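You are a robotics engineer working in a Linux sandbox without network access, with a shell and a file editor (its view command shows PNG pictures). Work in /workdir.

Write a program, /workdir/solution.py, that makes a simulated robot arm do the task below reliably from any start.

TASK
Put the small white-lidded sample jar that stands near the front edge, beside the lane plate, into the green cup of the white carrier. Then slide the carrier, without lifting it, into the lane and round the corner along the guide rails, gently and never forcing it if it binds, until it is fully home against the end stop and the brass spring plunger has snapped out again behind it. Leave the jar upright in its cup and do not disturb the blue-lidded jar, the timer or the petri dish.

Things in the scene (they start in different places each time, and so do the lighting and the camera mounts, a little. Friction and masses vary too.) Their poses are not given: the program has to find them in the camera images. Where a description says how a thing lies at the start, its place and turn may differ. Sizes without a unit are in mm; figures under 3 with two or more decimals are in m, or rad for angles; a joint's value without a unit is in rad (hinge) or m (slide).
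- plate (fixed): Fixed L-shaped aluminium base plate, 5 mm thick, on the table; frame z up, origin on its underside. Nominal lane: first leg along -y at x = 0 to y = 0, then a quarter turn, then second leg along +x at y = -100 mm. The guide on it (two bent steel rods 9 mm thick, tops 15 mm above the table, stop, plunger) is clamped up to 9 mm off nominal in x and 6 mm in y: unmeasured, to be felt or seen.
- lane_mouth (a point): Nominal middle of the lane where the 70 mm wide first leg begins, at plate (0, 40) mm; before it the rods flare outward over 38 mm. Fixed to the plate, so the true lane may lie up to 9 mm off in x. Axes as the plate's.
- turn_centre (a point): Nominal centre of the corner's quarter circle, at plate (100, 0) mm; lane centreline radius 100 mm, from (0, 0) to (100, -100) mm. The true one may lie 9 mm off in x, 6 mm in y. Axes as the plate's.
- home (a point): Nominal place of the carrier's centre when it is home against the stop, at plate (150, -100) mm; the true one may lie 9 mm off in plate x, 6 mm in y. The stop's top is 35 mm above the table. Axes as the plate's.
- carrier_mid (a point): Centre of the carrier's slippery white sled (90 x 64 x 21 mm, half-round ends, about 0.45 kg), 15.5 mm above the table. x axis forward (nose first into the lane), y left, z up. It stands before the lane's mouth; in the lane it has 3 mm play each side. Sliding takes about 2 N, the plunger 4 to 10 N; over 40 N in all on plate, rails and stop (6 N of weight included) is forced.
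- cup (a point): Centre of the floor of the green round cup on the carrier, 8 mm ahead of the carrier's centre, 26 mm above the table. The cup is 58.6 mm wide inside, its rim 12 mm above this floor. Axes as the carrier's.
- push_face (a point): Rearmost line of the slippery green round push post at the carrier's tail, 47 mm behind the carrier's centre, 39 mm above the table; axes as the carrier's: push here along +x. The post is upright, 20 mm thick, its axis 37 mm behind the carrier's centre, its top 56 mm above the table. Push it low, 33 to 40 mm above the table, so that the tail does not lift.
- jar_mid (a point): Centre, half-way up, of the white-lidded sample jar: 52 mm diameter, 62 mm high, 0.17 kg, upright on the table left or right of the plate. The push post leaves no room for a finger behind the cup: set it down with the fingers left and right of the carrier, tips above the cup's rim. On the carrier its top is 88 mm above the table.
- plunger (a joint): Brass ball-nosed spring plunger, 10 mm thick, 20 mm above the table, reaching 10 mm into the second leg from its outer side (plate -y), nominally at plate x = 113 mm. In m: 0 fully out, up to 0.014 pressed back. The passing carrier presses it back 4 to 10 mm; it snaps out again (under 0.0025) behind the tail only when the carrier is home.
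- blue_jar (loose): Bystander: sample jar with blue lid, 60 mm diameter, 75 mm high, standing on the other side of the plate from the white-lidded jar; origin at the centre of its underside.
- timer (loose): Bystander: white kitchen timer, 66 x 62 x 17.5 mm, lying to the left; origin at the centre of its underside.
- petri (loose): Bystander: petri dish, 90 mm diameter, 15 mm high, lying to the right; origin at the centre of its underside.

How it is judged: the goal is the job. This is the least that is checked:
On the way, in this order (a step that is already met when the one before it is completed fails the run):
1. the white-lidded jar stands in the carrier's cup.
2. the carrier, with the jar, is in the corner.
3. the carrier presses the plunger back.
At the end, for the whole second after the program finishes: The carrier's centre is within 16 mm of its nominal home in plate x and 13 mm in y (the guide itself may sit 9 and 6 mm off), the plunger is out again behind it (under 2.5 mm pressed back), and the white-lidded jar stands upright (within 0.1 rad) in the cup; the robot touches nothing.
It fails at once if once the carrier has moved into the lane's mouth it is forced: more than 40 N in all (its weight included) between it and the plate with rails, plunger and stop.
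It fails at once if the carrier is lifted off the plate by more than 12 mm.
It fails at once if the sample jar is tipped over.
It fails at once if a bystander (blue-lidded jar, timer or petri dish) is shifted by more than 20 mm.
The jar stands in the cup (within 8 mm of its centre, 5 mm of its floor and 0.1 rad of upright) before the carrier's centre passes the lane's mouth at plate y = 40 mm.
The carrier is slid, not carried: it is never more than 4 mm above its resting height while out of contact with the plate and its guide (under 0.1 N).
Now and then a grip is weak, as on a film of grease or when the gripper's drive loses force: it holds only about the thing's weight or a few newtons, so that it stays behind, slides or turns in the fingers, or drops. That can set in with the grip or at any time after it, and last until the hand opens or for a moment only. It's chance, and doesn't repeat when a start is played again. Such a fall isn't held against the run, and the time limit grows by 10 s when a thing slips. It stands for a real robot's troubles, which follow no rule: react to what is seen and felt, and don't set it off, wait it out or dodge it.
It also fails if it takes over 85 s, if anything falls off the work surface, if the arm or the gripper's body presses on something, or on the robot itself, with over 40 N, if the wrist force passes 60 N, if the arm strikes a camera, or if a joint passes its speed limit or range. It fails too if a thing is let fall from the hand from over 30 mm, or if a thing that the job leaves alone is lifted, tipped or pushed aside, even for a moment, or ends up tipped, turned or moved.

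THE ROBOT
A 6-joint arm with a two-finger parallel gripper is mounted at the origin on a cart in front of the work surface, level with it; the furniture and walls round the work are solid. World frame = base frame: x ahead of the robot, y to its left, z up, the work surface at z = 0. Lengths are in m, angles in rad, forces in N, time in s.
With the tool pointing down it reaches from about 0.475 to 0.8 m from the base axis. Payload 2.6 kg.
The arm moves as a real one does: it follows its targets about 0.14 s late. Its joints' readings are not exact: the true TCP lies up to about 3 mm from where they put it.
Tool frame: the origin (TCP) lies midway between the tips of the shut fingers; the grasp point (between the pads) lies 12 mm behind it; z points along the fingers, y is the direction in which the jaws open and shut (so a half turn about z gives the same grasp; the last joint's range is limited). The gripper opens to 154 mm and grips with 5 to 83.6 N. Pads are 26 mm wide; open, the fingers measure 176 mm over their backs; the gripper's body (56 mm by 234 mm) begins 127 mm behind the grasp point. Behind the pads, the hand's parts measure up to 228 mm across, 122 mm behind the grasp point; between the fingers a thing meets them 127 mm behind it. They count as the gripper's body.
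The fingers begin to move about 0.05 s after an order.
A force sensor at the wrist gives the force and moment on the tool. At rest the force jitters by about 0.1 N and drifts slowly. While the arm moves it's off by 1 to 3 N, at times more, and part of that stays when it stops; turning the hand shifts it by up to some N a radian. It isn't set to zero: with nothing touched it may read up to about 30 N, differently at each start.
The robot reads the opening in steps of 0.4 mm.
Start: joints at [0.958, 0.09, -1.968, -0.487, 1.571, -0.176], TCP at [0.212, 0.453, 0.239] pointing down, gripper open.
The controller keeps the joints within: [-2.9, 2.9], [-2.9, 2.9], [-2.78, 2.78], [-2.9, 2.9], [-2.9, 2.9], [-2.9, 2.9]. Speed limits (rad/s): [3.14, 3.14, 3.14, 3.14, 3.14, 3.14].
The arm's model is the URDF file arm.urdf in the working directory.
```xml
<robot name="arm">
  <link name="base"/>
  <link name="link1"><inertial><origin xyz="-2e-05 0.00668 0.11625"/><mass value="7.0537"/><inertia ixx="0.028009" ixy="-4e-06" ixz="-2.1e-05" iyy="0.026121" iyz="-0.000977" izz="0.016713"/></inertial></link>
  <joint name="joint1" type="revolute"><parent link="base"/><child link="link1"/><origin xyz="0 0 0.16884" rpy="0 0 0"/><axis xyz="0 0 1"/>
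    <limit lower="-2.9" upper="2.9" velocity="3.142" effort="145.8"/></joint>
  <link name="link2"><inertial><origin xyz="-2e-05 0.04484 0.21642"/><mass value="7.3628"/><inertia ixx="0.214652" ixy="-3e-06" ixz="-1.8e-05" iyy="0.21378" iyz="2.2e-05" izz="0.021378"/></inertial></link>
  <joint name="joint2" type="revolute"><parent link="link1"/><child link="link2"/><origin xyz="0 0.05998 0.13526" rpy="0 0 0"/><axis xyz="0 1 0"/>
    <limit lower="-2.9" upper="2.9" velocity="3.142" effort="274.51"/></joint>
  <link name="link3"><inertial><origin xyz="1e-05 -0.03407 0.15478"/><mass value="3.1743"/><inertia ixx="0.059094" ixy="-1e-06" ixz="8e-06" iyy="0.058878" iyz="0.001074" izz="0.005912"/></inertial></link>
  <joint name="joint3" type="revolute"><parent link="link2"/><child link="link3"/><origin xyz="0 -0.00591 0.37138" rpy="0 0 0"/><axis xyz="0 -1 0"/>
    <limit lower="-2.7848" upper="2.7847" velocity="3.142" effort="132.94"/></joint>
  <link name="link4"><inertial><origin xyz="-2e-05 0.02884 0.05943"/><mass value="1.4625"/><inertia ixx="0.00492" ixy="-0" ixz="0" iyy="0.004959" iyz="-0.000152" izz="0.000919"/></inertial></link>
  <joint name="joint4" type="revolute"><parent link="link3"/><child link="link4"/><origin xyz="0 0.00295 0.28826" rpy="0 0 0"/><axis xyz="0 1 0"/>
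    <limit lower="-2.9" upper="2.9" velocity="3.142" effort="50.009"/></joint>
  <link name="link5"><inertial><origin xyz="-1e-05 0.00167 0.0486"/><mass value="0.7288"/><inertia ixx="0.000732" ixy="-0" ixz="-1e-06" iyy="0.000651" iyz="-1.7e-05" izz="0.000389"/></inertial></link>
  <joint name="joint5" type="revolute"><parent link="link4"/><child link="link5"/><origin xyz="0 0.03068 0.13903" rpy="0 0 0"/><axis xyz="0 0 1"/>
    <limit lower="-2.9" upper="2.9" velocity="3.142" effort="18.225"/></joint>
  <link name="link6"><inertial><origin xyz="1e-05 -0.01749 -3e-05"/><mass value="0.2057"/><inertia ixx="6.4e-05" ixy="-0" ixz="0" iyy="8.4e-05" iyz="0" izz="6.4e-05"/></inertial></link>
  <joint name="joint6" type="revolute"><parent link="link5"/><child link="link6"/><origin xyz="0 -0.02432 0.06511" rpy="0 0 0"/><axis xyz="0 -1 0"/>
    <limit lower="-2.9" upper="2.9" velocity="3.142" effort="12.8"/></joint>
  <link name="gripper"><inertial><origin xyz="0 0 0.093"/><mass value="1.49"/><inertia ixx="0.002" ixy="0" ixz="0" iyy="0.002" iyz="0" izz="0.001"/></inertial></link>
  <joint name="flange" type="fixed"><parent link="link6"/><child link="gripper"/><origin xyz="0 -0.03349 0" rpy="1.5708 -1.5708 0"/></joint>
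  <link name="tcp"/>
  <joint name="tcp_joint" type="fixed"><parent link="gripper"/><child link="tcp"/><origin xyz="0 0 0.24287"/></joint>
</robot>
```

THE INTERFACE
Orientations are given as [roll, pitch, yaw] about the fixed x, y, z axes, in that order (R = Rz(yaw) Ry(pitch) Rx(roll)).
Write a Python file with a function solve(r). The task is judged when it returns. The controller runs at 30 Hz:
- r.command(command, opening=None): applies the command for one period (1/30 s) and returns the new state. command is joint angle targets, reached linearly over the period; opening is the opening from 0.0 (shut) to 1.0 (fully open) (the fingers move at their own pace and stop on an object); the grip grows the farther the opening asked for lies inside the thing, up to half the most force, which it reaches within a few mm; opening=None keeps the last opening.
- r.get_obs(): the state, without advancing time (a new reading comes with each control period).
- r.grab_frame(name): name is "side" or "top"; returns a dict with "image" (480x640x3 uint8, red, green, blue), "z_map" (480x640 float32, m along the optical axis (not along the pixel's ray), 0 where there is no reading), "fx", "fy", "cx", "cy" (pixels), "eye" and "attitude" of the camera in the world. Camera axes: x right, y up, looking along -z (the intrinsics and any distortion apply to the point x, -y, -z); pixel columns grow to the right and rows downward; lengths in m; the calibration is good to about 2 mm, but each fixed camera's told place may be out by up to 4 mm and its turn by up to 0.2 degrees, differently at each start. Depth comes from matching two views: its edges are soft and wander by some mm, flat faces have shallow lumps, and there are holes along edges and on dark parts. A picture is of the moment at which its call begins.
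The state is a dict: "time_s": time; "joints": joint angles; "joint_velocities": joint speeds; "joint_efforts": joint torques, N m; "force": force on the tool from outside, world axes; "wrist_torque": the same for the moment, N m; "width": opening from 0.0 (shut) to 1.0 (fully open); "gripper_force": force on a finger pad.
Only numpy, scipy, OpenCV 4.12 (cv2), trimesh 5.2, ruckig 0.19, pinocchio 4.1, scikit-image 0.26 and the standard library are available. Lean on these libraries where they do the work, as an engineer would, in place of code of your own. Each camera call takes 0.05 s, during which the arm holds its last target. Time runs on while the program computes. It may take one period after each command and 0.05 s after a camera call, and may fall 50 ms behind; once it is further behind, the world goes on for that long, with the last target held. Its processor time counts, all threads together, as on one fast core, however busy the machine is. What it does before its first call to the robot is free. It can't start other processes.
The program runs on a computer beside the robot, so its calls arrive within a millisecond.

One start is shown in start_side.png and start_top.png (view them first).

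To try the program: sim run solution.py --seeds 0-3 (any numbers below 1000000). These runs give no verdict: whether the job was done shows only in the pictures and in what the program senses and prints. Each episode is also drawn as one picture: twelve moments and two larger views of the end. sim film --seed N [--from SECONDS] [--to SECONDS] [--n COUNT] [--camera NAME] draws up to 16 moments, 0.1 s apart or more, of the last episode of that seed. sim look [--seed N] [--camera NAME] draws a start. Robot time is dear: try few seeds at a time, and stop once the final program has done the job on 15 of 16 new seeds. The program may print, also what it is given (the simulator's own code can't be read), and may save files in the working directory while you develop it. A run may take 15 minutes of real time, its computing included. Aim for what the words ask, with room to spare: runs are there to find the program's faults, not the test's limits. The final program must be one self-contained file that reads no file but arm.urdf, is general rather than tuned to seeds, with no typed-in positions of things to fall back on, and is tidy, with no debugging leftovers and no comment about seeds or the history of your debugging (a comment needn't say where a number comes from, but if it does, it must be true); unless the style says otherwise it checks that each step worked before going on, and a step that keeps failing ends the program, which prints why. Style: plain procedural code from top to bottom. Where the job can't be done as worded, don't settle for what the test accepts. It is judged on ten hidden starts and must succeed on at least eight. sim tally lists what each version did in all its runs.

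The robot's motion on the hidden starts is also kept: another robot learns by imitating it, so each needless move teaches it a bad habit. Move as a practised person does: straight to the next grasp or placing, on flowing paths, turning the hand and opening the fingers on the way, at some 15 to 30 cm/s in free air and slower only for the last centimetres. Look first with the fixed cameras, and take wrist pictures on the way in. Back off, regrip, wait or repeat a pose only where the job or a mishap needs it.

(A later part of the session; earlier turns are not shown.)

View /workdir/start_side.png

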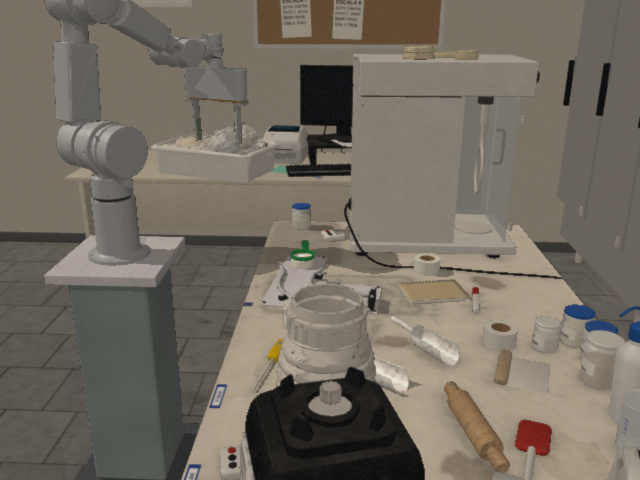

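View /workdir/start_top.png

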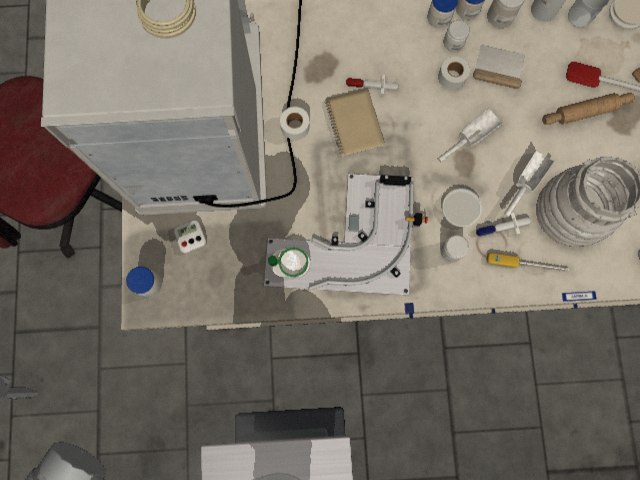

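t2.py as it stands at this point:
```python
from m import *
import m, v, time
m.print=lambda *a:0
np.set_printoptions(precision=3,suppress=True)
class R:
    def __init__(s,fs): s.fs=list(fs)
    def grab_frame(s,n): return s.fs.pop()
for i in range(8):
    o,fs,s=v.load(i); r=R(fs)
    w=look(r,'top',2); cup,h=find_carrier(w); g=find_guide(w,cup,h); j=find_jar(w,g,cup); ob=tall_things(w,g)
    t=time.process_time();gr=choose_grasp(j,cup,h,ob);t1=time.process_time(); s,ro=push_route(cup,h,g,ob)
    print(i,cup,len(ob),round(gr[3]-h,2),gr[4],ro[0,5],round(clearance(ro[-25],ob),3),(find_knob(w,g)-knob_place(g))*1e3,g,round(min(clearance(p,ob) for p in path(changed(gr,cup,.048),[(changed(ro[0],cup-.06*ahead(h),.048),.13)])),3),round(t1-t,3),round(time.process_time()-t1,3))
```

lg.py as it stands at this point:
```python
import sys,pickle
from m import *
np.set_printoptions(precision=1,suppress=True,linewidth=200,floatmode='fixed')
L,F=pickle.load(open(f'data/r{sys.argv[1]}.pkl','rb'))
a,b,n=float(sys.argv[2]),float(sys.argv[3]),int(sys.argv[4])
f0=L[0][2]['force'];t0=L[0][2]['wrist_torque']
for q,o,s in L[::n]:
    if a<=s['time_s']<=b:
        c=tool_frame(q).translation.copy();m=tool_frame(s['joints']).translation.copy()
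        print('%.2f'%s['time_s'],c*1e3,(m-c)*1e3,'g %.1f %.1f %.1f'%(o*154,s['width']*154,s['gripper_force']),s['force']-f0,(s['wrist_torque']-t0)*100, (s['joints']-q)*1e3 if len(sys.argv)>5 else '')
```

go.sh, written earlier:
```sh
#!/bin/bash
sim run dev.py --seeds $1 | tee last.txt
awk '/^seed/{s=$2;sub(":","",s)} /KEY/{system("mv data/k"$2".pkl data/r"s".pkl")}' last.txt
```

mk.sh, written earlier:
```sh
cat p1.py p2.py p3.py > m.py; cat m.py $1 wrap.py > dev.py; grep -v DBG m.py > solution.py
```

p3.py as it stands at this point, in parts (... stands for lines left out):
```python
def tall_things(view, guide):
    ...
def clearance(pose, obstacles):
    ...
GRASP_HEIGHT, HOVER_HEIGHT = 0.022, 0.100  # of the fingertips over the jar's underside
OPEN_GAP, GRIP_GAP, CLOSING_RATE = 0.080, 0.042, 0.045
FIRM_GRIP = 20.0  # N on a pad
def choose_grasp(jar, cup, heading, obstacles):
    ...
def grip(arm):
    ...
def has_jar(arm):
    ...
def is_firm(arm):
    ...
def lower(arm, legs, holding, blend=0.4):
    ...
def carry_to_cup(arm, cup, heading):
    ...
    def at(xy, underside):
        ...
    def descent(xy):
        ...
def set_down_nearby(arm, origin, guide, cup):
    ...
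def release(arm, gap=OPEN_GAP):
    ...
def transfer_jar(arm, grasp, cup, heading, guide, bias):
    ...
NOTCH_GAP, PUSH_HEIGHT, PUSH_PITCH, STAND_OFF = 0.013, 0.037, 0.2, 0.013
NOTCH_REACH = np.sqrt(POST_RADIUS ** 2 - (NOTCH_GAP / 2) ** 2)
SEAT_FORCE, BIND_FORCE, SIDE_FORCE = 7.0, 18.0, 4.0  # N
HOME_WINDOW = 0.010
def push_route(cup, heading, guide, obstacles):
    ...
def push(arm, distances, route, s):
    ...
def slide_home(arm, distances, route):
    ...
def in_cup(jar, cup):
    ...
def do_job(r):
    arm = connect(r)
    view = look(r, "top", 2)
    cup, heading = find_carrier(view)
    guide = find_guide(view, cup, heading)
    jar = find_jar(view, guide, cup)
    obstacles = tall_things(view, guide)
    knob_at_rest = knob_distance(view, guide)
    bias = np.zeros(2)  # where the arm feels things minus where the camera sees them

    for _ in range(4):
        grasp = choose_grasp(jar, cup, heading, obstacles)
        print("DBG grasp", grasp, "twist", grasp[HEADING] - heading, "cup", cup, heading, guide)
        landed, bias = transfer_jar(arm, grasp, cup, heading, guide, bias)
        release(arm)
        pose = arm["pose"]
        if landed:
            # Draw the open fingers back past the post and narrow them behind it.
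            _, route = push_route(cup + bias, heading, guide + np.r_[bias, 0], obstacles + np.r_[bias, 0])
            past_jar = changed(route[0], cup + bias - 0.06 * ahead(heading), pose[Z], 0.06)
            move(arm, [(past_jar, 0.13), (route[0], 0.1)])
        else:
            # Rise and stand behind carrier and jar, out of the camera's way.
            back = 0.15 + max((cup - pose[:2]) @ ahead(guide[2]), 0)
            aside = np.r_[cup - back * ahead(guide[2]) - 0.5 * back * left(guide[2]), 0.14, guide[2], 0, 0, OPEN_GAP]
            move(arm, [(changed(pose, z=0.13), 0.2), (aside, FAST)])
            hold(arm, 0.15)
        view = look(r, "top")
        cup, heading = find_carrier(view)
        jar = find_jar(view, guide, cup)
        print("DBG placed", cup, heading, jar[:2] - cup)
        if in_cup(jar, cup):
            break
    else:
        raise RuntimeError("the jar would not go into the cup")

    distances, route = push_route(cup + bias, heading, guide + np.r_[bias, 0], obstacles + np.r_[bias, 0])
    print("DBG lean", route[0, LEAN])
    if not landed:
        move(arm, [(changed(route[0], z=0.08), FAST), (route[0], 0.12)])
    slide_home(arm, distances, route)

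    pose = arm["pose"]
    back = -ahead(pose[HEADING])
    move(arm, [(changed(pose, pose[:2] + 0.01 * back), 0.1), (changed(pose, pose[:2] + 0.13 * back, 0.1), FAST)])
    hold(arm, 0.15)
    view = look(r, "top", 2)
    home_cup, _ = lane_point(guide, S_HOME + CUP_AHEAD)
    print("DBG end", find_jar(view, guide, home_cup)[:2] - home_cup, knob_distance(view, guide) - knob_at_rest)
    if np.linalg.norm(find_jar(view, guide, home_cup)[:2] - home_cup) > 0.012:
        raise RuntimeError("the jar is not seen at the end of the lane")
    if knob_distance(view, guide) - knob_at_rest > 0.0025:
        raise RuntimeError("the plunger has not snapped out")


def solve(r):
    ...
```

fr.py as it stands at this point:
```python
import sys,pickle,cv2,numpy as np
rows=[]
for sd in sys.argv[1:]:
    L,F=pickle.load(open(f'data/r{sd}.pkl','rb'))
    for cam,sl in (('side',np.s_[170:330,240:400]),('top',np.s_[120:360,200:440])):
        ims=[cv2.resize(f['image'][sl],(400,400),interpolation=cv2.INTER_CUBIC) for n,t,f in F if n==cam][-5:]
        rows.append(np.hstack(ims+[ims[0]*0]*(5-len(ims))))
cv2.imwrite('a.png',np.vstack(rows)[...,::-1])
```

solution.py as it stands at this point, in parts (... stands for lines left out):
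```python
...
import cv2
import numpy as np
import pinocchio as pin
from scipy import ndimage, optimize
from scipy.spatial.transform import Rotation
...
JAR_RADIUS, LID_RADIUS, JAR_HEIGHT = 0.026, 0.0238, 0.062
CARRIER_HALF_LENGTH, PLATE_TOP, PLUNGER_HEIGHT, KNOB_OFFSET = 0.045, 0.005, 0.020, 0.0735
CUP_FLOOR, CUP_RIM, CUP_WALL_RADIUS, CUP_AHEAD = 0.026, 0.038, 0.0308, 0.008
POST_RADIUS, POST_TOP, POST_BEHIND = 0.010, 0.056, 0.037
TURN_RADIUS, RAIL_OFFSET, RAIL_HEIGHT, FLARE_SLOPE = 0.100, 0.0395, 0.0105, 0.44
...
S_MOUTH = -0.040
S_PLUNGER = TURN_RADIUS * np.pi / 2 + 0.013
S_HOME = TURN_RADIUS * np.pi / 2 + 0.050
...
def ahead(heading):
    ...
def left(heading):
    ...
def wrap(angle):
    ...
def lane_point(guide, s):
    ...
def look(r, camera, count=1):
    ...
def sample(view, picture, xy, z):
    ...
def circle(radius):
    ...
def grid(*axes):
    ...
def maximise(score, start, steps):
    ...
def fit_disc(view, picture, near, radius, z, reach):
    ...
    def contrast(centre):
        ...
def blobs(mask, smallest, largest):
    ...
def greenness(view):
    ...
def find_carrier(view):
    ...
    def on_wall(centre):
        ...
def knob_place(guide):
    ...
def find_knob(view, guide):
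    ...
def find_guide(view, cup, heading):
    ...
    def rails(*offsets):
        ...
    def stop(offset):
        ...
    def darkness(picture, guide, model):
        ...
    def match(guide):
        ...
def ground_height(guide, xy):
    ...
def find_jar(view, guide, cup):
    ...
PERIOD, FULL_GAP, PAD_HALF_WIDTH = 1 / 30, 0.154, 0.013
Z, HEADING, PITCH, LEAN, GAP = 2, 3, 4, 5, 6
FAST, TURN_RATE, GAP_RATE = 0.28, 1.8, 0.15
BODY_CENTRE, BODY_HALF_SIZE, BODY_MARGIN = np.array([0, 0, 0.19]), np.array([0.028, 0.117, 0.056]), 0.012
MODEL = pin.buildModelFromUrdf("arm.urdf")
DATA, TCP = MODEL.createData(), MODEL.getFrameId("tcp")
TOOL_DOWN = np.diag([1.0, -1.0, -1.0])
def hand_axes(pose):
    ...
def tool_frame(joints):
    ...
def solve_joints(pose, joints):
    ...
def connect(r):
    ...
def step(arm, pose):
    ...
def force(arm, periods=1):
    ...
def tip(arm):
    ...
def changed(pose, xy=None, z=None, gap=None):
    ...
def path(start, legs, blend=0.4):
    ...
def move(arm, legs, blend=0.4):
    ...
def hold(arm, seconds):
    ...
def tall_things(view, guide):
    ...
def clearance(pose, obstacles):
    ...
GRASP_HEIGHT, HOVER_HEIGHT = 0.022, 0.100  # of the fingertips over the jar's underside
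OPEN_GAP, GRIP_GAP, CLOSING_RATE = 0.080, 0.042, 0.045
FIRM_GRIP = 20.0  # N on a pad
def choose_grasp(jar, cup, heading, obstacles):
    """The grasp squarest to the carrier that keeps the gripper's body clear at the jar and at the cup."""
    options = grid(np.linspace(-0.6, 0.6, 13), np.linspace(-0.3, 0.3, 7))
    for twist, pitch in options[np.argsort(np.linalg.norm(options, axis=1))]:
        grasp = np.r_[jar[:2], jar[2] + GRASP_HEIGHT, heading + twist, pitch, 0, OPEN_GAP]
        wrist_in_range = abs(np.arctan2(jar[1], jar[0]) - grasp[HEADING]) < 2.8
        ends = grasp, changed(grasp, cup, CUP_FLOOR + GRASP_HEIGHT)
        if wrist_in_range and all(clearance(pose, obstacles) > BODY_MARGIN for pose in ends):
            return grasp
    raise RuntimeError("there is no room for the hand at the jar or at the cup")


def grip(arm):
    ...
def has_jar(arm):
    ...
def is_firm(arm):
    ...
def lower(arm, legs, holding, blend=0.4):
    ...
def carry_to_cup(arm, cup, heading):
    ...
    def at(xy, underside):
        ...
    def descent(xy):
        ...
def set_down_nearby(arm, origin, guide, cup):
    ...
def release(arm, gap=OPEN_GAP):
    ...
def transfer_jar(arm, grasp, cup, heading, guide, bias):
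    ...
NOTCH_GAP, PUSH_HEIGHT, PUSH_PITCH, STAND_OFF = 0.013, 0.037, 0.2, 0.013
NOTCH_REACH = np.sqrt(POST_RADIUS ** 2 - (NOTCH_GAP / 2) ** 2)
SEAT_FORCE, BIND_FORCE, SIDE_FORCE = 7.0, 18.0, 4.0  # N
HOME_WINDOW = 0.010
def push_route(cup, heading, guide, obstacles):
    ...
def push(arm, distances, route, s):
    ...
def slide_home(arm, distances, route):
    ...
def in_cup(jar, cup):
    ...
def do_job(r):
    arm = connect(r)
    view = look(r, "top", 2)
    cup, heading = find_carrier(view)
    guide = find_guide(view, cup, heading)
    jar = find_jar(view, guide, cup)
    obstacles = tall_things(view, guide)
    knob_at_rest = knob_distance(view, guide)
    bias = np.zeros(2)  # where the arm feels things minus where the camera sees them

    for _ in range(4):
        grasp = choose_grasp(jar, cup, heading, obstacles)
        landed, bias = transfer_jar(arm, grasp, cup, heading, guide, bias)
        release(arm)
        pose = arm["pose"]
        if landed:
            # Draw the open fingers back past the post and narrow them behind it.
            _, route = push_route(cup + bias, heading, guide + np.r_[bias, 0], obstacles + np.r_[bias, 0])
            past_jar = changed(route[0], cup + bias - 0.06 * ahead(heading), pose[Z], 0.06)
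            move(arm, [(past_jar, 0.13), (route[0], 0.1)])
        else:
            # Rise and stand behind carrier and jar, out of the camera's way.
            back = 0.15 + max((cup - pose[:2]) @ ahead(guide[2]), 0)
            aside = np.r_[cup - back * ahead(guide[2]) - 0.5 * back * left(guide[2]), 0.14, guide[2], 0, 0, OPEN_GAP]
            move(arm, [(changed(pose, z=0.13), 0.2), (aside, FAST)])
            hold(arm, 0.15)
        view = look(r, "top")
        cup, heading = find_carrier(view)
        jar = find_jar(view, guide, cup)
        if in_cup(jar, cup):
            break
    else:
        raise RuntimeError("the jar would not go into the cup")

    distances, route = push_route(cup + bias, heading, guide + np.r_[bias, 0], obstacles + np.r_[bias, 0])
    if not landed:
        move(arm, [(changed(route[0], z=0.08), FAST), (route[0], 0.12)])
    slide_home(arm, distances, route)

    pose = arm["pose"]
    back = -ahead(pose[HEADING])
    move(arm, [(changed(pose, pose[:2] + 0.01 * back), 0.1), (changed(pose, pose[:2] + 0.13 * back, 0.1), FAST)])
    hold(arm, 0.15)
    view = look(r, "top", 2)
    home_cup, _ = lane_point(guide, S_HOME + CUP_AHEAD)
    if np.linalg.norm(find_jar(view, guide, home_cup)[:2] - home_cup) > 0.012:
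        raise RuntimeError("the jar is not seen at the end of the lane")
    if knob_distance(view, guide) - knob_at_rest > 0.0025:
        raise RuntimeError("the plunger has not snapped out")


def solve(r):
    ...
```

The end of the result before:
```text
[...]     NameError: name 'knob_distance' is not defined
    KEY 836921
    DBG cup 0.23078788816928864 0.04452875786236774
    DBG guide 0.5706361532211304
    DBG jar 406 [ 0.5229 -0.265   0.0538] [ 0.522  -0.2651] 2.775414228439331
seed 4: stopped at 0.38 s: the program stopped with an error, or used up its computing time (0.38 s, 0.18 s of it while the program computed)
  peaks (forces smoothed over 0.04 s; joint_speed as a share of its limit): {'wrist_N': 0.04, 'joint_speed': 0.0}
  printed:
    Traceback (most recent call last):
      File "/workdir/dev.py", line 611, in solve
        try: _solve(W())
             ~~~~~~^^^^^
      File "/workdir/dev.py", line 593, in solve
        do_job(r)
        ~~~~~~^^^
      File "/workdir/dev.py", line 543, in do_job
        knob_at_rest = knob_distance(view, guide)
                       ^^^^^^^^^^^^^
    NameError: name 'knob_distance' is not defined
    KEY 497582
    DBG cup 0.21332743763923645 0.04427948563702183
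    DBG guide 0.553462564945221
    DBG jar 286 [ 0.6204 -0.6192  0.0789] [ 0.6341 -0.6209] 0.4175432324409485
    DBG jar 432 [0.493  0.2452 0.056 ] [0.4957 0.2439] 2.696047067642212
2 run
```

```bash
cd /workdir; cat > ed.py <<'E'
def rep(f,a,b):
    s=open(f).read(); assert s.count(a)==1,(s.count(a),a); open(f,'w').write(s.replace(a,b))
E
cat > names.py <<'E'
import ast,builtins,sys
t=ast.parse(open('solution.py').read())
d=set(dir(builtins));u=set()
for n in ast.walk(t):
    if isinstance(n,ast.Name): (u if isinstance(n.ctx,ast.Load) else d).add(n.id)
    elif isinstance(n,ast.FunctionDef): d.add(n.name)
    elif isinstance(n,ast.arg): d.add(n.arg)
    elif isinstance(n,ast.alias): d.add(n.asname or n.name)
    elif isinstance(n,ast.ExceptHandler): d.add(n.name)
print('undefined',u-d,'unused',d-u-set(dir(builtins))); sys.exit(bool(u-d))
E
echo "python3 names.py" >> mk.sh
python3 - <<'E'
from ed import rep
rep('p3.py',"knob_at_rest = knob_distance(view, guide)","knob_at_rest = find_knob(view, guide)")
rep('p3.py',"home_cup, knob_distance(view, guide) - knob_at_rest","home_cup, find_knob(view, guide) - knob_at_rest")
rep('p3.py',"if knob_distance(view, guide) - knob_at_rest > 0.0025","if (find_knob(view, guide) - knob_at_rest) @ ahead(guide[2]) > 0.0025")
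rep('p3.py',"ends = grasp, changed(grasp, cup, CUP_FLOOR + GRASP_HEIGHT)","poses = [grasp] + [changed(grasp, cup - back * ahead(heading), CUP_FLOOR + GRASP_HEIGHT) for back in (0, 0.02)]")
rep('p3.py',"for pose in ends","for pose in poses")
E
sh mk.sh && python3 t2.py && ./go.sh 1,4
```

```text
undefined set() unused {'wrap', 'solve', '_'}
0 [ 0.559 -0.039] 2055 0.0 0.0 0.4 0.164 [0.111 0.072] [ 0.535 -0.148 -1.814] 0.003 0.001 0.013
1 [0.505 0.054] 2149 0.0 0.0 0.0 0.078 [ 0.063 -0.134] [ 0.506 -0.06  -1.505] 0.032 0.001 0.007
2 [0.546 0.09 ] 2087 -0.3 -0.2 0.30000000000000004 0.052 [0.055 0.121] [ 0.525 -0.016 -1.783] 0.012 0.01 0.011
3 [0.497 0.081] 2060 0.0 0.0 0.0 0.083 [0.017 0.071] [ 0.484 -0.031 -1.625] 0.034 0.001 0.007
4 [0.556 0.07 ] 2140 -0.4 -0.3 0.45 0.066 [0.186 0.3  ] [ 0.53  -0.039 -1.797] 0.009 0.015 0.013
5 [ 0.522 -0.023] 2037 0.0 0.0 0.05 0.156 [ 0.029 -0.163] [ 0.496 -0.132 -1.723] 0.015 0.001 0.007
6 [ 0.531 -0.055] 2101 0.0 0.0 0.15000000000000002 0.173 [ 0.058 -0.389] [ 0.523 -0.168 -1.684] 0.016 0.001 0.009
7 [ 0.55  -0.064] 2012 0.0 0.0 0.30000000000000004 0.194 [ 0.006 -0.247] [ 0.519 -0.172 -1.809] 0.013 0.001 0.01
seed 1: ran (19.23 s, 0.35 s of it while the program computed)
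  peaks (forces smoothed over 0.04 s; joint_speed as a share of its limit): {'wrist_N': 11.54, 'joint_speed': 0.34}
  printed:
    KEY 836921
    DBG cup 0.23078788816928864 0.04452875786236774
    DBG guide 0.5706361532211304
    DBG jar 406 [ 0.5229 -0.265   0.0538] [ 0.522  -0.2651] 2.775414228439331
    DBG grasp [ 0.522  -0.2651  0.022  -1.5863  0.      0.      0.08  ] twist 0.0 cup [0.5046 0.0544] -1.586343327516297 [ 0.5059 -0.0601 -1.5046]
    DBG grip 0.004252883618455162 [0.4 1.3 1.3 1.1 0.6] 5.8657586065662544e-05 41.78598192320351
    DBG carry landed 7.9917 [0.5097 0.0543 0.0482] [ 0.0043 -0.0001]
    DBG cup 0.15588244795799255 0.04443388168317126
    DBG jar 954 [0.658  0.0833 0.0808] [0.6455 0.0981] 0.663777768611908
    DBG jar 234 [0.4998 0.1442 0.074 ] [0.51   0.1379] 0.4497247338294983
    DBG jar 582 [0.5015 0.0519 0.0781] [0.5045 0.0523] 2.6284098625183105
    DBG placed [0.5048 0.0545] -1.5833886109463517 [-0.0003 -0.0022]
    DBG lean 0.0
    DBG push end 0.002432508725021848 max load/side [8.1963 6.7445] give -4.830794141480258 gap 12.958074131674442
    DBG jar 546 [ 0.6688 -0.1442  0.0766] [ 0.6712 -0.1479] 3.1568543910980225
    DBG end [0.001  0.0015] [ 0. -0.]
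    DBG jar 546 [ 0.6688 -0.1442  0.0766] [ 0.6712 -0.1479] 3.1568543910980225
    done: the carrier is home with the jar, and the plunger is out
seed 4: ran (20.75 s, 0.4 s of it while the program computed)
  peaks (forces smoothed over 0.04 s; joint_speed as a share of its limit): {'wrist_N': 13.52, 'joint_speed': 0.53}
  printed:
    KEY 497582
    DBG cup 0.21332743763923645 0.04427948563702183
    DBG guide 0.553462564945221
    DBG jar 286 [ 0.6204 -0.6192  0.0789] [ 0.6341 -0.6209] 0.4175432324409485
    DBG jar 432 [0.493  0.2452 0.056 ] [0.4957 0.2439] 2.696047067642212
    DBG grasp [ 0.4957  0.2439  0.022  -2.1765 -0.3     0.      0.08  ] twist -0.40000000000000013 cup [0.5561 0.0702] -1.776517538876942 [ 0.5297 -0.0389 -1.7972]
    DBG grip 0.004993344997407985 [1.  1.1 1.4 1.  1.  1.3] 0.0002958622670740588 23.45848265179484
    DBG carry slipped 4.2833 [0.4955 0.2436 0.0219] [ 0.0043 -0.003 ]
    the jar did not reach the cup: slipped
    DBG grip 0.0007356920684292353 [] 6.336965443675932e-05 31.342125116669237
    DBG carry slipped 5.45 [0.4954 0.2435 0.0219] [ 0.0043 -0.003 ]
    the jar did not reach the cup: slipped
    DBG grip 0.0007356920684292353 [] 6.143780547315889e-05 41.76606826205145
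    DBG carry landed 9.1833 [0.5622 0.0673 0.0484] [ 0.0043 -0.003 ]
    DBG cup 0.14691661298274994 0.0442619379228308
    DBG jar 961 [0.6538 0.0663 0.0765] [0.6446 0.0816] 0.5740593075752258
    DBG jar 237 [ 0.6239 -0.6214  0.0726] [ 0.6394 -0.6219] 0.5437621474266052
    DBG jar 553 [0.552  0.0707 0.0767] [0.5546 0.0702] 2.609238624572754
    DBG jar 392 [0.5531 0.1631 0.0786] [0.5496 0.1664] 0.31240931153297424
    DBG placed [0.5563 0.0702] -1.7700275990941006 [-0.0016 -0.    ]
    DBG lean 0.4
    DBG push end 0.0056947696306370865 max load/side [13.1608  3.0451] give 0.0 gap 12.958074131674442
    DBG jar 572 [ 0.6592 -0.1676  0.0732] [ 0.6606 -0.1691] 2.9975509643554688
    DBG jar 299 [ 0.621  -0.6184  0.08  ] [ 0.6117 -0.6324] 0.46762627363204956
    DBG end [-0.0006  0.0027] [0. 0.]
    DBG jar 572 [ 0.6592 -0.1676  0.0732] [ 0.6606 -0.1691] 2.9975509643554688
    DBG jar 299 [ 0.621  -0.6184  0.08  ] [ 0.6117 -0.6324] 0.46762627363204956
    done: the carrier is home with the jar, and the plunger is out
seed 1 drawn, picture: /workdir/pics/film_16_1.png
seed 4 drawn, picture: /workdir/pics/film_16_4.png
2 run
```

```bash
cd /workdir; cat > pl.py <<'E'
import sys,pickle,cv2,numpy as np
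rows=[]
for sd in sys.argv[1:]:
    L,F=pickle.load(open(f'data/r{sd}.pkl','rb')); D=np.array(F[0][2]['dbg'])
    im=np.full((240,700,3),255,'u1')
    if len(D):
        x=((D[:,0]-D[0,0])/(D[-1,0]-D[0,0])*690).astype(int)
        for v in (-5,0,5,10,15): cv2.line(im,(0,160-v*8),(700,160-v*8),(200,200,200) if v else (0,0,0))
        for sv in (-300,-247,-207,-150,-100,-50,-25,-10,0):
            k=np.argmin(abs(D[:,1]-sv)); cv2.line(im,(x[k],0),(x[k],240),(220,220,220)); cv2.putText(im,'%d'%D[k,1],(x[k]-20,235),0,.4,(0,0,0))
        for c,col in ((2,(0,0,255)),(3,(0,160,0)),(4,(255,0,0)),(5,(0,180,220))): cv2.polylines(im,[np.c_[x,160-D[:,c]*8].astype('i4')],0,col)
    cv2.putText(im,sd,(5,20),0,.7,(0,0,0))
    t=F[-1][2]['image'][130:250,310:470,::-1]
    rows.append(np.hstack([im,cv2.resize(t,(320,240),interpolation=cv2.INTER_CUBIC)]))
if len(rows)%2: rows.append(rows[0]*0)
cv2.imwrite('a.png',np.vstack([np.hstack(rows[i:i+2]) for i in range(0,len(rows),2)]))
E
python3 pl.py 1 4; python3 lg.py 4 4.0 6.8 1 | cut -c1-100;  python3 lg.py 4 19.0 20 1 | cut -c1-100
```

View /workdir/a.png

View /workdir/pics/film_16_4.png

```text
4.02 [495.7 243.9  22.0] [ 0.9 -0.5  0.5] g 48.5 52.2 0.6 [4.9 1.0 0.9] [-54.6  -9.1   4.9] 
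4.05 [495.7 243.9  22.0] [ 1.0 -0.5  0.5] g 47.0 50.7 24.1 [4.7 1.3 0.6] [-48.6 -10.1   2.8] 
4.08 [495.7 243.9  22.0] [ 1.0 -0.5  0.5] g 45.5 50.4 41.8 [4.7 1.1 1.2] [-50.8 -12.2   3.2] 
4.12 [495.7 243.9  22.0] [ 1.0 -0.5  0.6] g 44.0 50.4 41.8 [4.7 1.3 0.9] [-52.4 -13.7   0.7] 
4.15 [495.7 243.9  22.0] [ 1.0 -0.5  0.5] g 42.5 50.4 41.8 [4.6 1.1 1.2] [-51.8 -10.5   3.7] 
4.18 [495.7 243.9  22.0] [ 1.0 -0.5  0.5] g 42.5 50.4 41.8 [4.9 1.2 1.2] [-49.0 -13.5   3.0] 
4.22 [495.7 243.9  22.0] [ 0.8 -0.4  0.5] g 42.5 50.4 41.8 [5.5 1.3 1.4] [-43.6 -25.0   0.2] 
4.25 [495.7 243.9  22.0] [ 0.4 -0.4  0.3] g 42.5 50.4 23.5 [ 4.4  1.8 -0.7] [-38.5  -2.0  10.2] 
4.28 [495.7 243.9  22.0] [-0.1 -0.4 -0.2] g 42.5 50.4 8.0 [ 4.0  1.9 -0.8] [-44.8  18.8  14.3] 
4.32 [495.7 243.9  22.0] [-0.3 -0.4 -0.2] g 42.4 50.7 5.7 [ 3.5  1.6 -0.4] [-44.2  21.9  15.9] 
4.35 [495.7 243.9  22.0] [-0.3 -0.4 -0.2] g 42.2 50.7 5.2 [ 3.5  1.8 -0.0] [-41.3  22.7  17.8] 
4.38 [495.7 243.9  22.0] [-0.3 -0.4 -0.1] g 42.1 50.7 5.1 [3.5 1.8 0.1] [-42.3  20.1  13.1] 
4.42 [495.7 243.9  22.0] [-0.3 -0.4 -0.1] g 42.0 50.7 5.1 [3.7 1.7 0.0] [-44.8  19.2  14.4] 
4.45 [495.7 243.9  22.0] [-0.3 -0.4 -0.2] g 42.0 50.7 5.1 [3.6 1.7 0.3] [-42.8  21.9  15.9] 
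4.48 [495.7 243.9  22.0] [-0.3 -0.4 -0.1] g 42.0 50.7 5.1 [3.6 1.7 0.1] [-41.1  20.1  15.4] 
4.52 [495.7 243.9  22.0] [-0.3 -0.4 -0.1] g 42.0 50.7 5.1 [3.5 1.7 0.2] [-43.3  20.6  14.8] 
4.55 [495.7 243.9  22.0] [-0.3 -0.4 -0.1] g 42.0 50.7 5.1 [3.7 1.8 0.1] [-42.4  19.4  15.0] 
4.58 [495.7 243.9  22.0] [-0.3 -0.4 -0.1] g 43.2 50.7 5.1 [3.6 1.7 0.2] [-41.7  21.3  14.4] 
4.62 [495.7 243.9  22.0] [-0.3 -0.4 -0.2] g 47.0 50.7 5.1 [3.6 1.7 0.0] [-43.0  19.9  14.0] 
4.65 [495.7 243.9  22.0] [-0.3 -0.4 -0.1] g 52.0 50.4 37.5 [ 4.0  2.1 -0.1] [-42.2  11.4  12.5] 
4.68 [495.7 243.9  22.0] [-0.3 -0.4 -0.1] g 57.0 50.7 0.9 [3.9 1.4 0.0] [-43.7  23.5  14.0] 
4.72 [495.7 243.9  22.0] [-0.3 -0.4 -0.1] g 60.8 52.2 0.0 [3.6 1.5 0.3] [-43.0  16.8  14.1] 
4.75 [495.7 243.9  22.0] [-0.2 -0.3 -0.0] g 62.0 55.5 0.0 [4.2 1.9 0.7] [-36.0  13.8  13.6] 
4.78 [495.7 243.9  22.0] [-0.2 -0.4 -0.0] g 62.0 58.5 0.0 [3.8 1.7 0.9] [-37.5  14.3  13.1] 
4.82 [495.7 243.9  22.0] [-0.3 -0.4 -0.1] g 62.0 60.3 0.0 [3.9 1.7 0.6] [-39.6  16.4  13.5] 
4.85 [495.7 243.9  22.0] [-0.3 -0.4 -0.1] g 62.0 61.1 0.0 [3.9 1.8 0.5] [-40.5  15.3  14.0] 
4.88 [495.7 243.9  22.0] [-0.2 -0.4 -0.0] g 62.0 61.5 0.0 [3.7 1.8 0.6] [-37.9  14.9  14.2] 
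4.92 [495.7 243.9  22.0] [-0.2 -0.4 -0.0] g 60.5 61.8 0.0 [4.1 2.0 0.6] [-37.8  14.9  14.3] 
4.95 [495.7 243.9  22.0] [-0.2 -0.4 -0.1] g 59.0 61.5 0.0 [3.8 1.9 0.5] [-39.0  16.5  13.1] 
4.98 [495.7 243.9  22.0] [-0.3 -0.4 -0.1] g 57.5 60.3 0.0 [3.7 1.8 0.5] [-39.6  16.9  11.6] 
5.02 [495.7 243.9  22.0] [-0.3 -0.4 -0.1] g 56.0 59.2 0.0 [3.9 1.8 0.5] [-39.1  15.2  13.6] 
5.05 [495.7 243.9  22.0] [-0.2 -0.4 -0.0] g 54.5 58.1 0.0 [3.9 1.8 0.4] [-39.4  15.2  14.0] 
5.08 [495.7 243.9  22.0] [-0.2 -0.4 -0.1] g 53.0 56.6 0.0 [3.9 2.1 0.3] [-37.5  16.2  11.4] 
5.12 [495.7 243.9  22.0] [-0.2 -0.4 -0.1] g 51.5 55.2 0.0 [3.9 1.8 0.3] [-39.6  17.0  13.4] 
5.15 [495.7 243.9  22.0] [-0.2 -0.4 -0.1] g 50.0 53.7 0.0 [3.8 2.1 0.5] [-39.1  16.0  12.2] 
5.18 [495.7 243.9  22.0] [-0.2 -0.4 -0.1] g 48.5 52.2 0.0 [3.9 1.9 0.4] [-39.1  12.4  12.8] 
5.22 [495.7 243.9  22.0] [-0.3 -0.3 -0.1] g 47.0 50.7 3.9 [3.8 2.2 0.4] [-34.6  17.3  15.1] 
5.25 [495.7 243.9  22.0] [-0.2 -0.3 -0.1] g 45.5 50.0 41.8 [3.7 1.9 0.6] [-39.6  17.0  16.0] 
5.28 [495.7 243.9  22.0] [-0.2 -0.3 -0.0] g 44.0 50.0 41.8 [3.7 1.9 0.5] [-37.2  12.9  15.0] 
5.32 [495.7 243.9  22.0] [-0.2 -0.4 -0.0] g 42.5 50.0 41.8 [3.7 1.9 0.8] [-34.9  19.4  16.9] 
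5.35 [495.7 243.9  22.0] [-0.2 -0.4 -0.1] g 42.5 50.0 41.8 [3.7 1.8 0.7] [-37.7  17.3  13.9] 
5.38 [495.7 243.9  22.0] [-0.2 -0.3 -0.1] g 42.5 50.0 41.8 [3.7 1.9 0.6] [-37.4  16.1  15.4] 
5.42 [495.7 243.9  22.0] [-0.2 -0.5 -0.1] g 42.5 50.0 31.3 [3.7 1.4 0.3] [-48.1  17.5  11.9] 
5.45 [495.7 243.9  22.0] [-0.3 -0.5 -0.2] g 42.5 50.4 13.1 [2.9 1.4 0.5] [-46.0  31.3  17.6] 
5.48 [495.7 243.9  22.0] [-0.3 -0.5 -0.2] g 42.4 50.4 10.4 [3.4 1.5 0.4] [-47.2  31.6  17.5] 
5.52 [495.7 243.9  22.0] [-0.4 -0.5 -0.2] g 42.2 50.4 9.8 [3.4 1.5 0.4] [-49.5  28.0  14.0] 
5.55 [495.7 243.9  22.0] [-0.3 -0.5 -0.2] g 42.1 50.4 9.7 [3.3 1.4 0.5] [-47.3  30.9  18.5] 
5.58 [495.7 243.9  22.0] [-0.3 -0.5 -0.2] g 42.0 50.4 9.7 [3.3 1.6 0.9] [-47.7  30.4  17.4] 
5.62 [495.7 243.9  22.0] [-0.3 -0.5 -0.2] g 42.0 50.4 9.7 [3.3 1.5 0.5] [-49.9  27.0  15.4] 
5.65 [495.7 243.9  22.0] [-0.3 -0.5 -0.2] g 42.0 50.4 9.7 [3.5 1.5 0.4] [-48.1  29.7  16.5] 
5.68 [495.7 243.9  22.0] [-0.3 -0.5 -0.2] g 42.0 50.4 9.7 [3.2 1.6 0.6] [-45.8  30.4  17.2] 
5.72 [495.7 243.9  22.0] [-0.3 -0.5 -0.2] g 42.0 50.4 9.7 [3.3 1.4 0.6] [-49.2  29.8  14.6] 
5.75 [495.7 243.9  22.0] [-0.3 -0.4 -0.1] g 43.2 50.4 9.7 [3.3 1.5 0.4] [-48.4  27.6  14.9] 
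5.78 [495.7 243.9  22.0] [-0.3 -0.5 -0.2] g 47.0 50.4 9.7 [3.3 1.5 0.6] [-47.7  30.8  18.5] 
5.82 [495.7 243.9  22.0] [-0.3 -0.4 -0.1] g 52.0 50.4 41.1 [3.1 1.5 0.8] [-47.6  27.8  13.9] 
5.85 [495.7 243.9  22.0] [-0.3 -0.5 -0.2] g 57.0 50.7 1.3 [3.2 1.4 0.5] [-49.3  26.5  15.2] 
5.88 [495.7 243.9  22.0] [-0.3 -0.4 -0.1] g 60.8 52.2 0.0 [3.5 1.9 0.5] [-34.6  16.0  14.1] 
5.92 [495.7 243.9  22.0] [-0.2 -0.3 -0.0] g 62.0 55.5 0.0 [3.8 1.7 0.4] [-36.6  14.3  13.7] 
5.95 [495.7 243.9  22.0] [-0.2 -0.4 -0.0] g 62.0 58.5 0.0 [3.7 1.7 0.4] [-39.4  15.4  12.3] 
5.98 [495.7 243.9  22.0] [-0.3 -0.4 -0.1] g 62.0 60.3 0.0 [3.8 1.8 0.5] [-38.0  15.0  14.7] 
6.02 [495.7 243.9  22.0] [-0.3 -0.4 -0.1] g 62.0 61.1 0.0 [3.8 1.8 0.5] [-40.1  16.2  13.5] 
6.05 [495.7 243.9  22.0] [-0.2 -0.4 -0.1] g 62.0 61.5 0.0 [4.0 2.0 0.5] [-38.1  13.9  13.1] 
6.08 [495.7 243.9  22.0] [-0.2 -0.4 -0.0] g 60.5 61.8 0.0 [3.9 1.9 0.6] [-38.5  14.2  12.6] 
6.12 [495.7 243.9  22.0] [-0.3 -0.4 -0.1] g 59.0 61.5 0.0 [3.6 1.8 0.2] [-39.7  15.1  13.4] 
6.15 [495.7 243.9  22.0] [-0.2 -0.4 -0.1] g 57.5 60.3 0.0 [3.9 2.0 0.2] [-39.7  15.3  12.4] 
6.18 [495.7 243.9  22.0] [-0.2 -0.4 -0.1] g 56.0 59.2 0.0 [3.9 1.9 0.6] [-39.3  15.7  13.4] 
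6.22 [495.7 243.9  22.0] [-0.2 -0.4 -0.0] g 54.5 58.1 0.0 [4.0 1.9 0.6] [-37.2  14.9  11.7] 
6.25 [495.7 243.9  22.0] [-0.3 -0.4 -0.1] g 53.0 56.6 0.0 [3.7 1.8 0.4] [-38.0  16.5  14.2] 
6.28 [495.7 243.9  22.0] [-0.3 -0.4 -0.1] g 51.5 55.2 0.0 [3.5 1.7 0.5] [-40.0  15.6  13.4] 
6.32 [495.7 243.9  22.0] [-0.2 -0.4 -0.0] g 50.0 53.7 0.0 [3.8 1.8 0.5] [-38.6  15.6  14.0] 
6.35 [495.7 243.9  22.0] [-0.2 -0.4 -0.0] g 48.5 52.2 0.0 [3.7 1.7 0.5] [-38.4  15.8  12.6] 
6.38 [495.7 243.9  22.0] [-0.3 -0.3 -0.1] g 47.0 50.7 3.3 [3.7 2.1 0.7] [-31.6  23.8  18.5] 
6.42 [495.7 243.9  22.0] [-0.2 -0.3 -0.0] g 45.5 50.0 41.8 [3.5 1.7 0.8] [-37.3  20.0  15.4] 
6.45 [495.7 243.9  22.0] [-0.3 -0.3 -0.1] g 44.0 50.0 41.8 [3.4 1.8 0.8] [-37.3  23.5  15.7] 
6.48 [495.7 243.9  22.0] [-0.3 -0.3 -0.1] g 42.5 50.0 41.8 [3.1 1.8 1.0] [-33.2  27.5  18.3] 
6.52 [495.7 243.9  22.0] [-0.3 -0.3 -0.0] g 42.5 50.0 41.8 [3.3 1.9 0.9] [-36.2  23.8  16.7] 
6.55 [495.7 243.9  22.0] [-0.2 -0.3 -0.0] g 42.5 50.0 41.8 [3.4 1.7 0.8] [-37.3  24.1  17.1] 
6.58 [495.7 243.9  22.0] [-0.3 -0.3 -0.1] g 42.5 50.0 41.8 [3.2 1.8 1.0] [-36.4  25.1  17.4] 
6.62 [495.7 243.9  22.0] [-0.3 -0.3 -0.1] g 42.5 50.0 41.8 [3.2 1.9 1.0] [-34.1  24.6  17.8] 
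6.65 [495.7 243.9  22.3] [-0.3 -0.3 -0.3] g 42.5 50.0 41.8 [3.4 1.8 1.1] [-37.1  23.5  15.6] 
6.68 [495.7 243.9  22.8] [-0.3 -0.3 -0.9] g 42.5 50.0 41.8 [3.2 1.8 1.0] [-34.7  25.0  16.6] 
6.72 [495.7 243.9  23.9] [-0.3 -0.3 -1.9] g 42.5 50.0 41.8 [3.1 1.7 0.8] [-34.4  25.9  18.5] 
6.75 [495.7 243.9  25.6] [-0.2 -0.3 -3.6] g 42.5 50.0 41.8 [3.3 1.8 0.8] [-37.4  24.2  15.4] 
6.78 [495.7 243.9  28.1] [-0.3 -0.3 -6.2] g 42.5 50.0 41.8 [3.2 1.8 1.0] [-36.0  24.6  16.0] 
19.02 [ 479.8 -132.0  100.0] [ 6.6  2.2 -3.4] g 13.0 13.0 0.0 [-0.9  3.5  0.5] [18.8 39.1  3.1] 
19.05 [ 479.8 -132.0  100.0] [ 4.9  2.6 -2.2] g 13.0 13.0 0.0 [-0.8  3.4 -0.1] [20.8 36.7  4.1] 
19.08 [ 479.8 -132.0  100.0] [ 3.7  2.6 -1.5] g 13.0 13.0 0.0 [-0.2  3.0  0.0] [17.2 34.3  1.9] 
19.12 [ 479.8 -132.0  100.0] [ 2.8  2.3 -1.2] g 13.0 13.0 0.0 [-0.6  2.7 -0.8] [15.8 34.1  3.7] 
19.15 [ 479.8 -132.0  100.0] [ 2.1  2.1 -1.1] g 13.0 13.0 0.0 [ 0.2  2.8 -0.3] [15.1 33.2  1.5]
```

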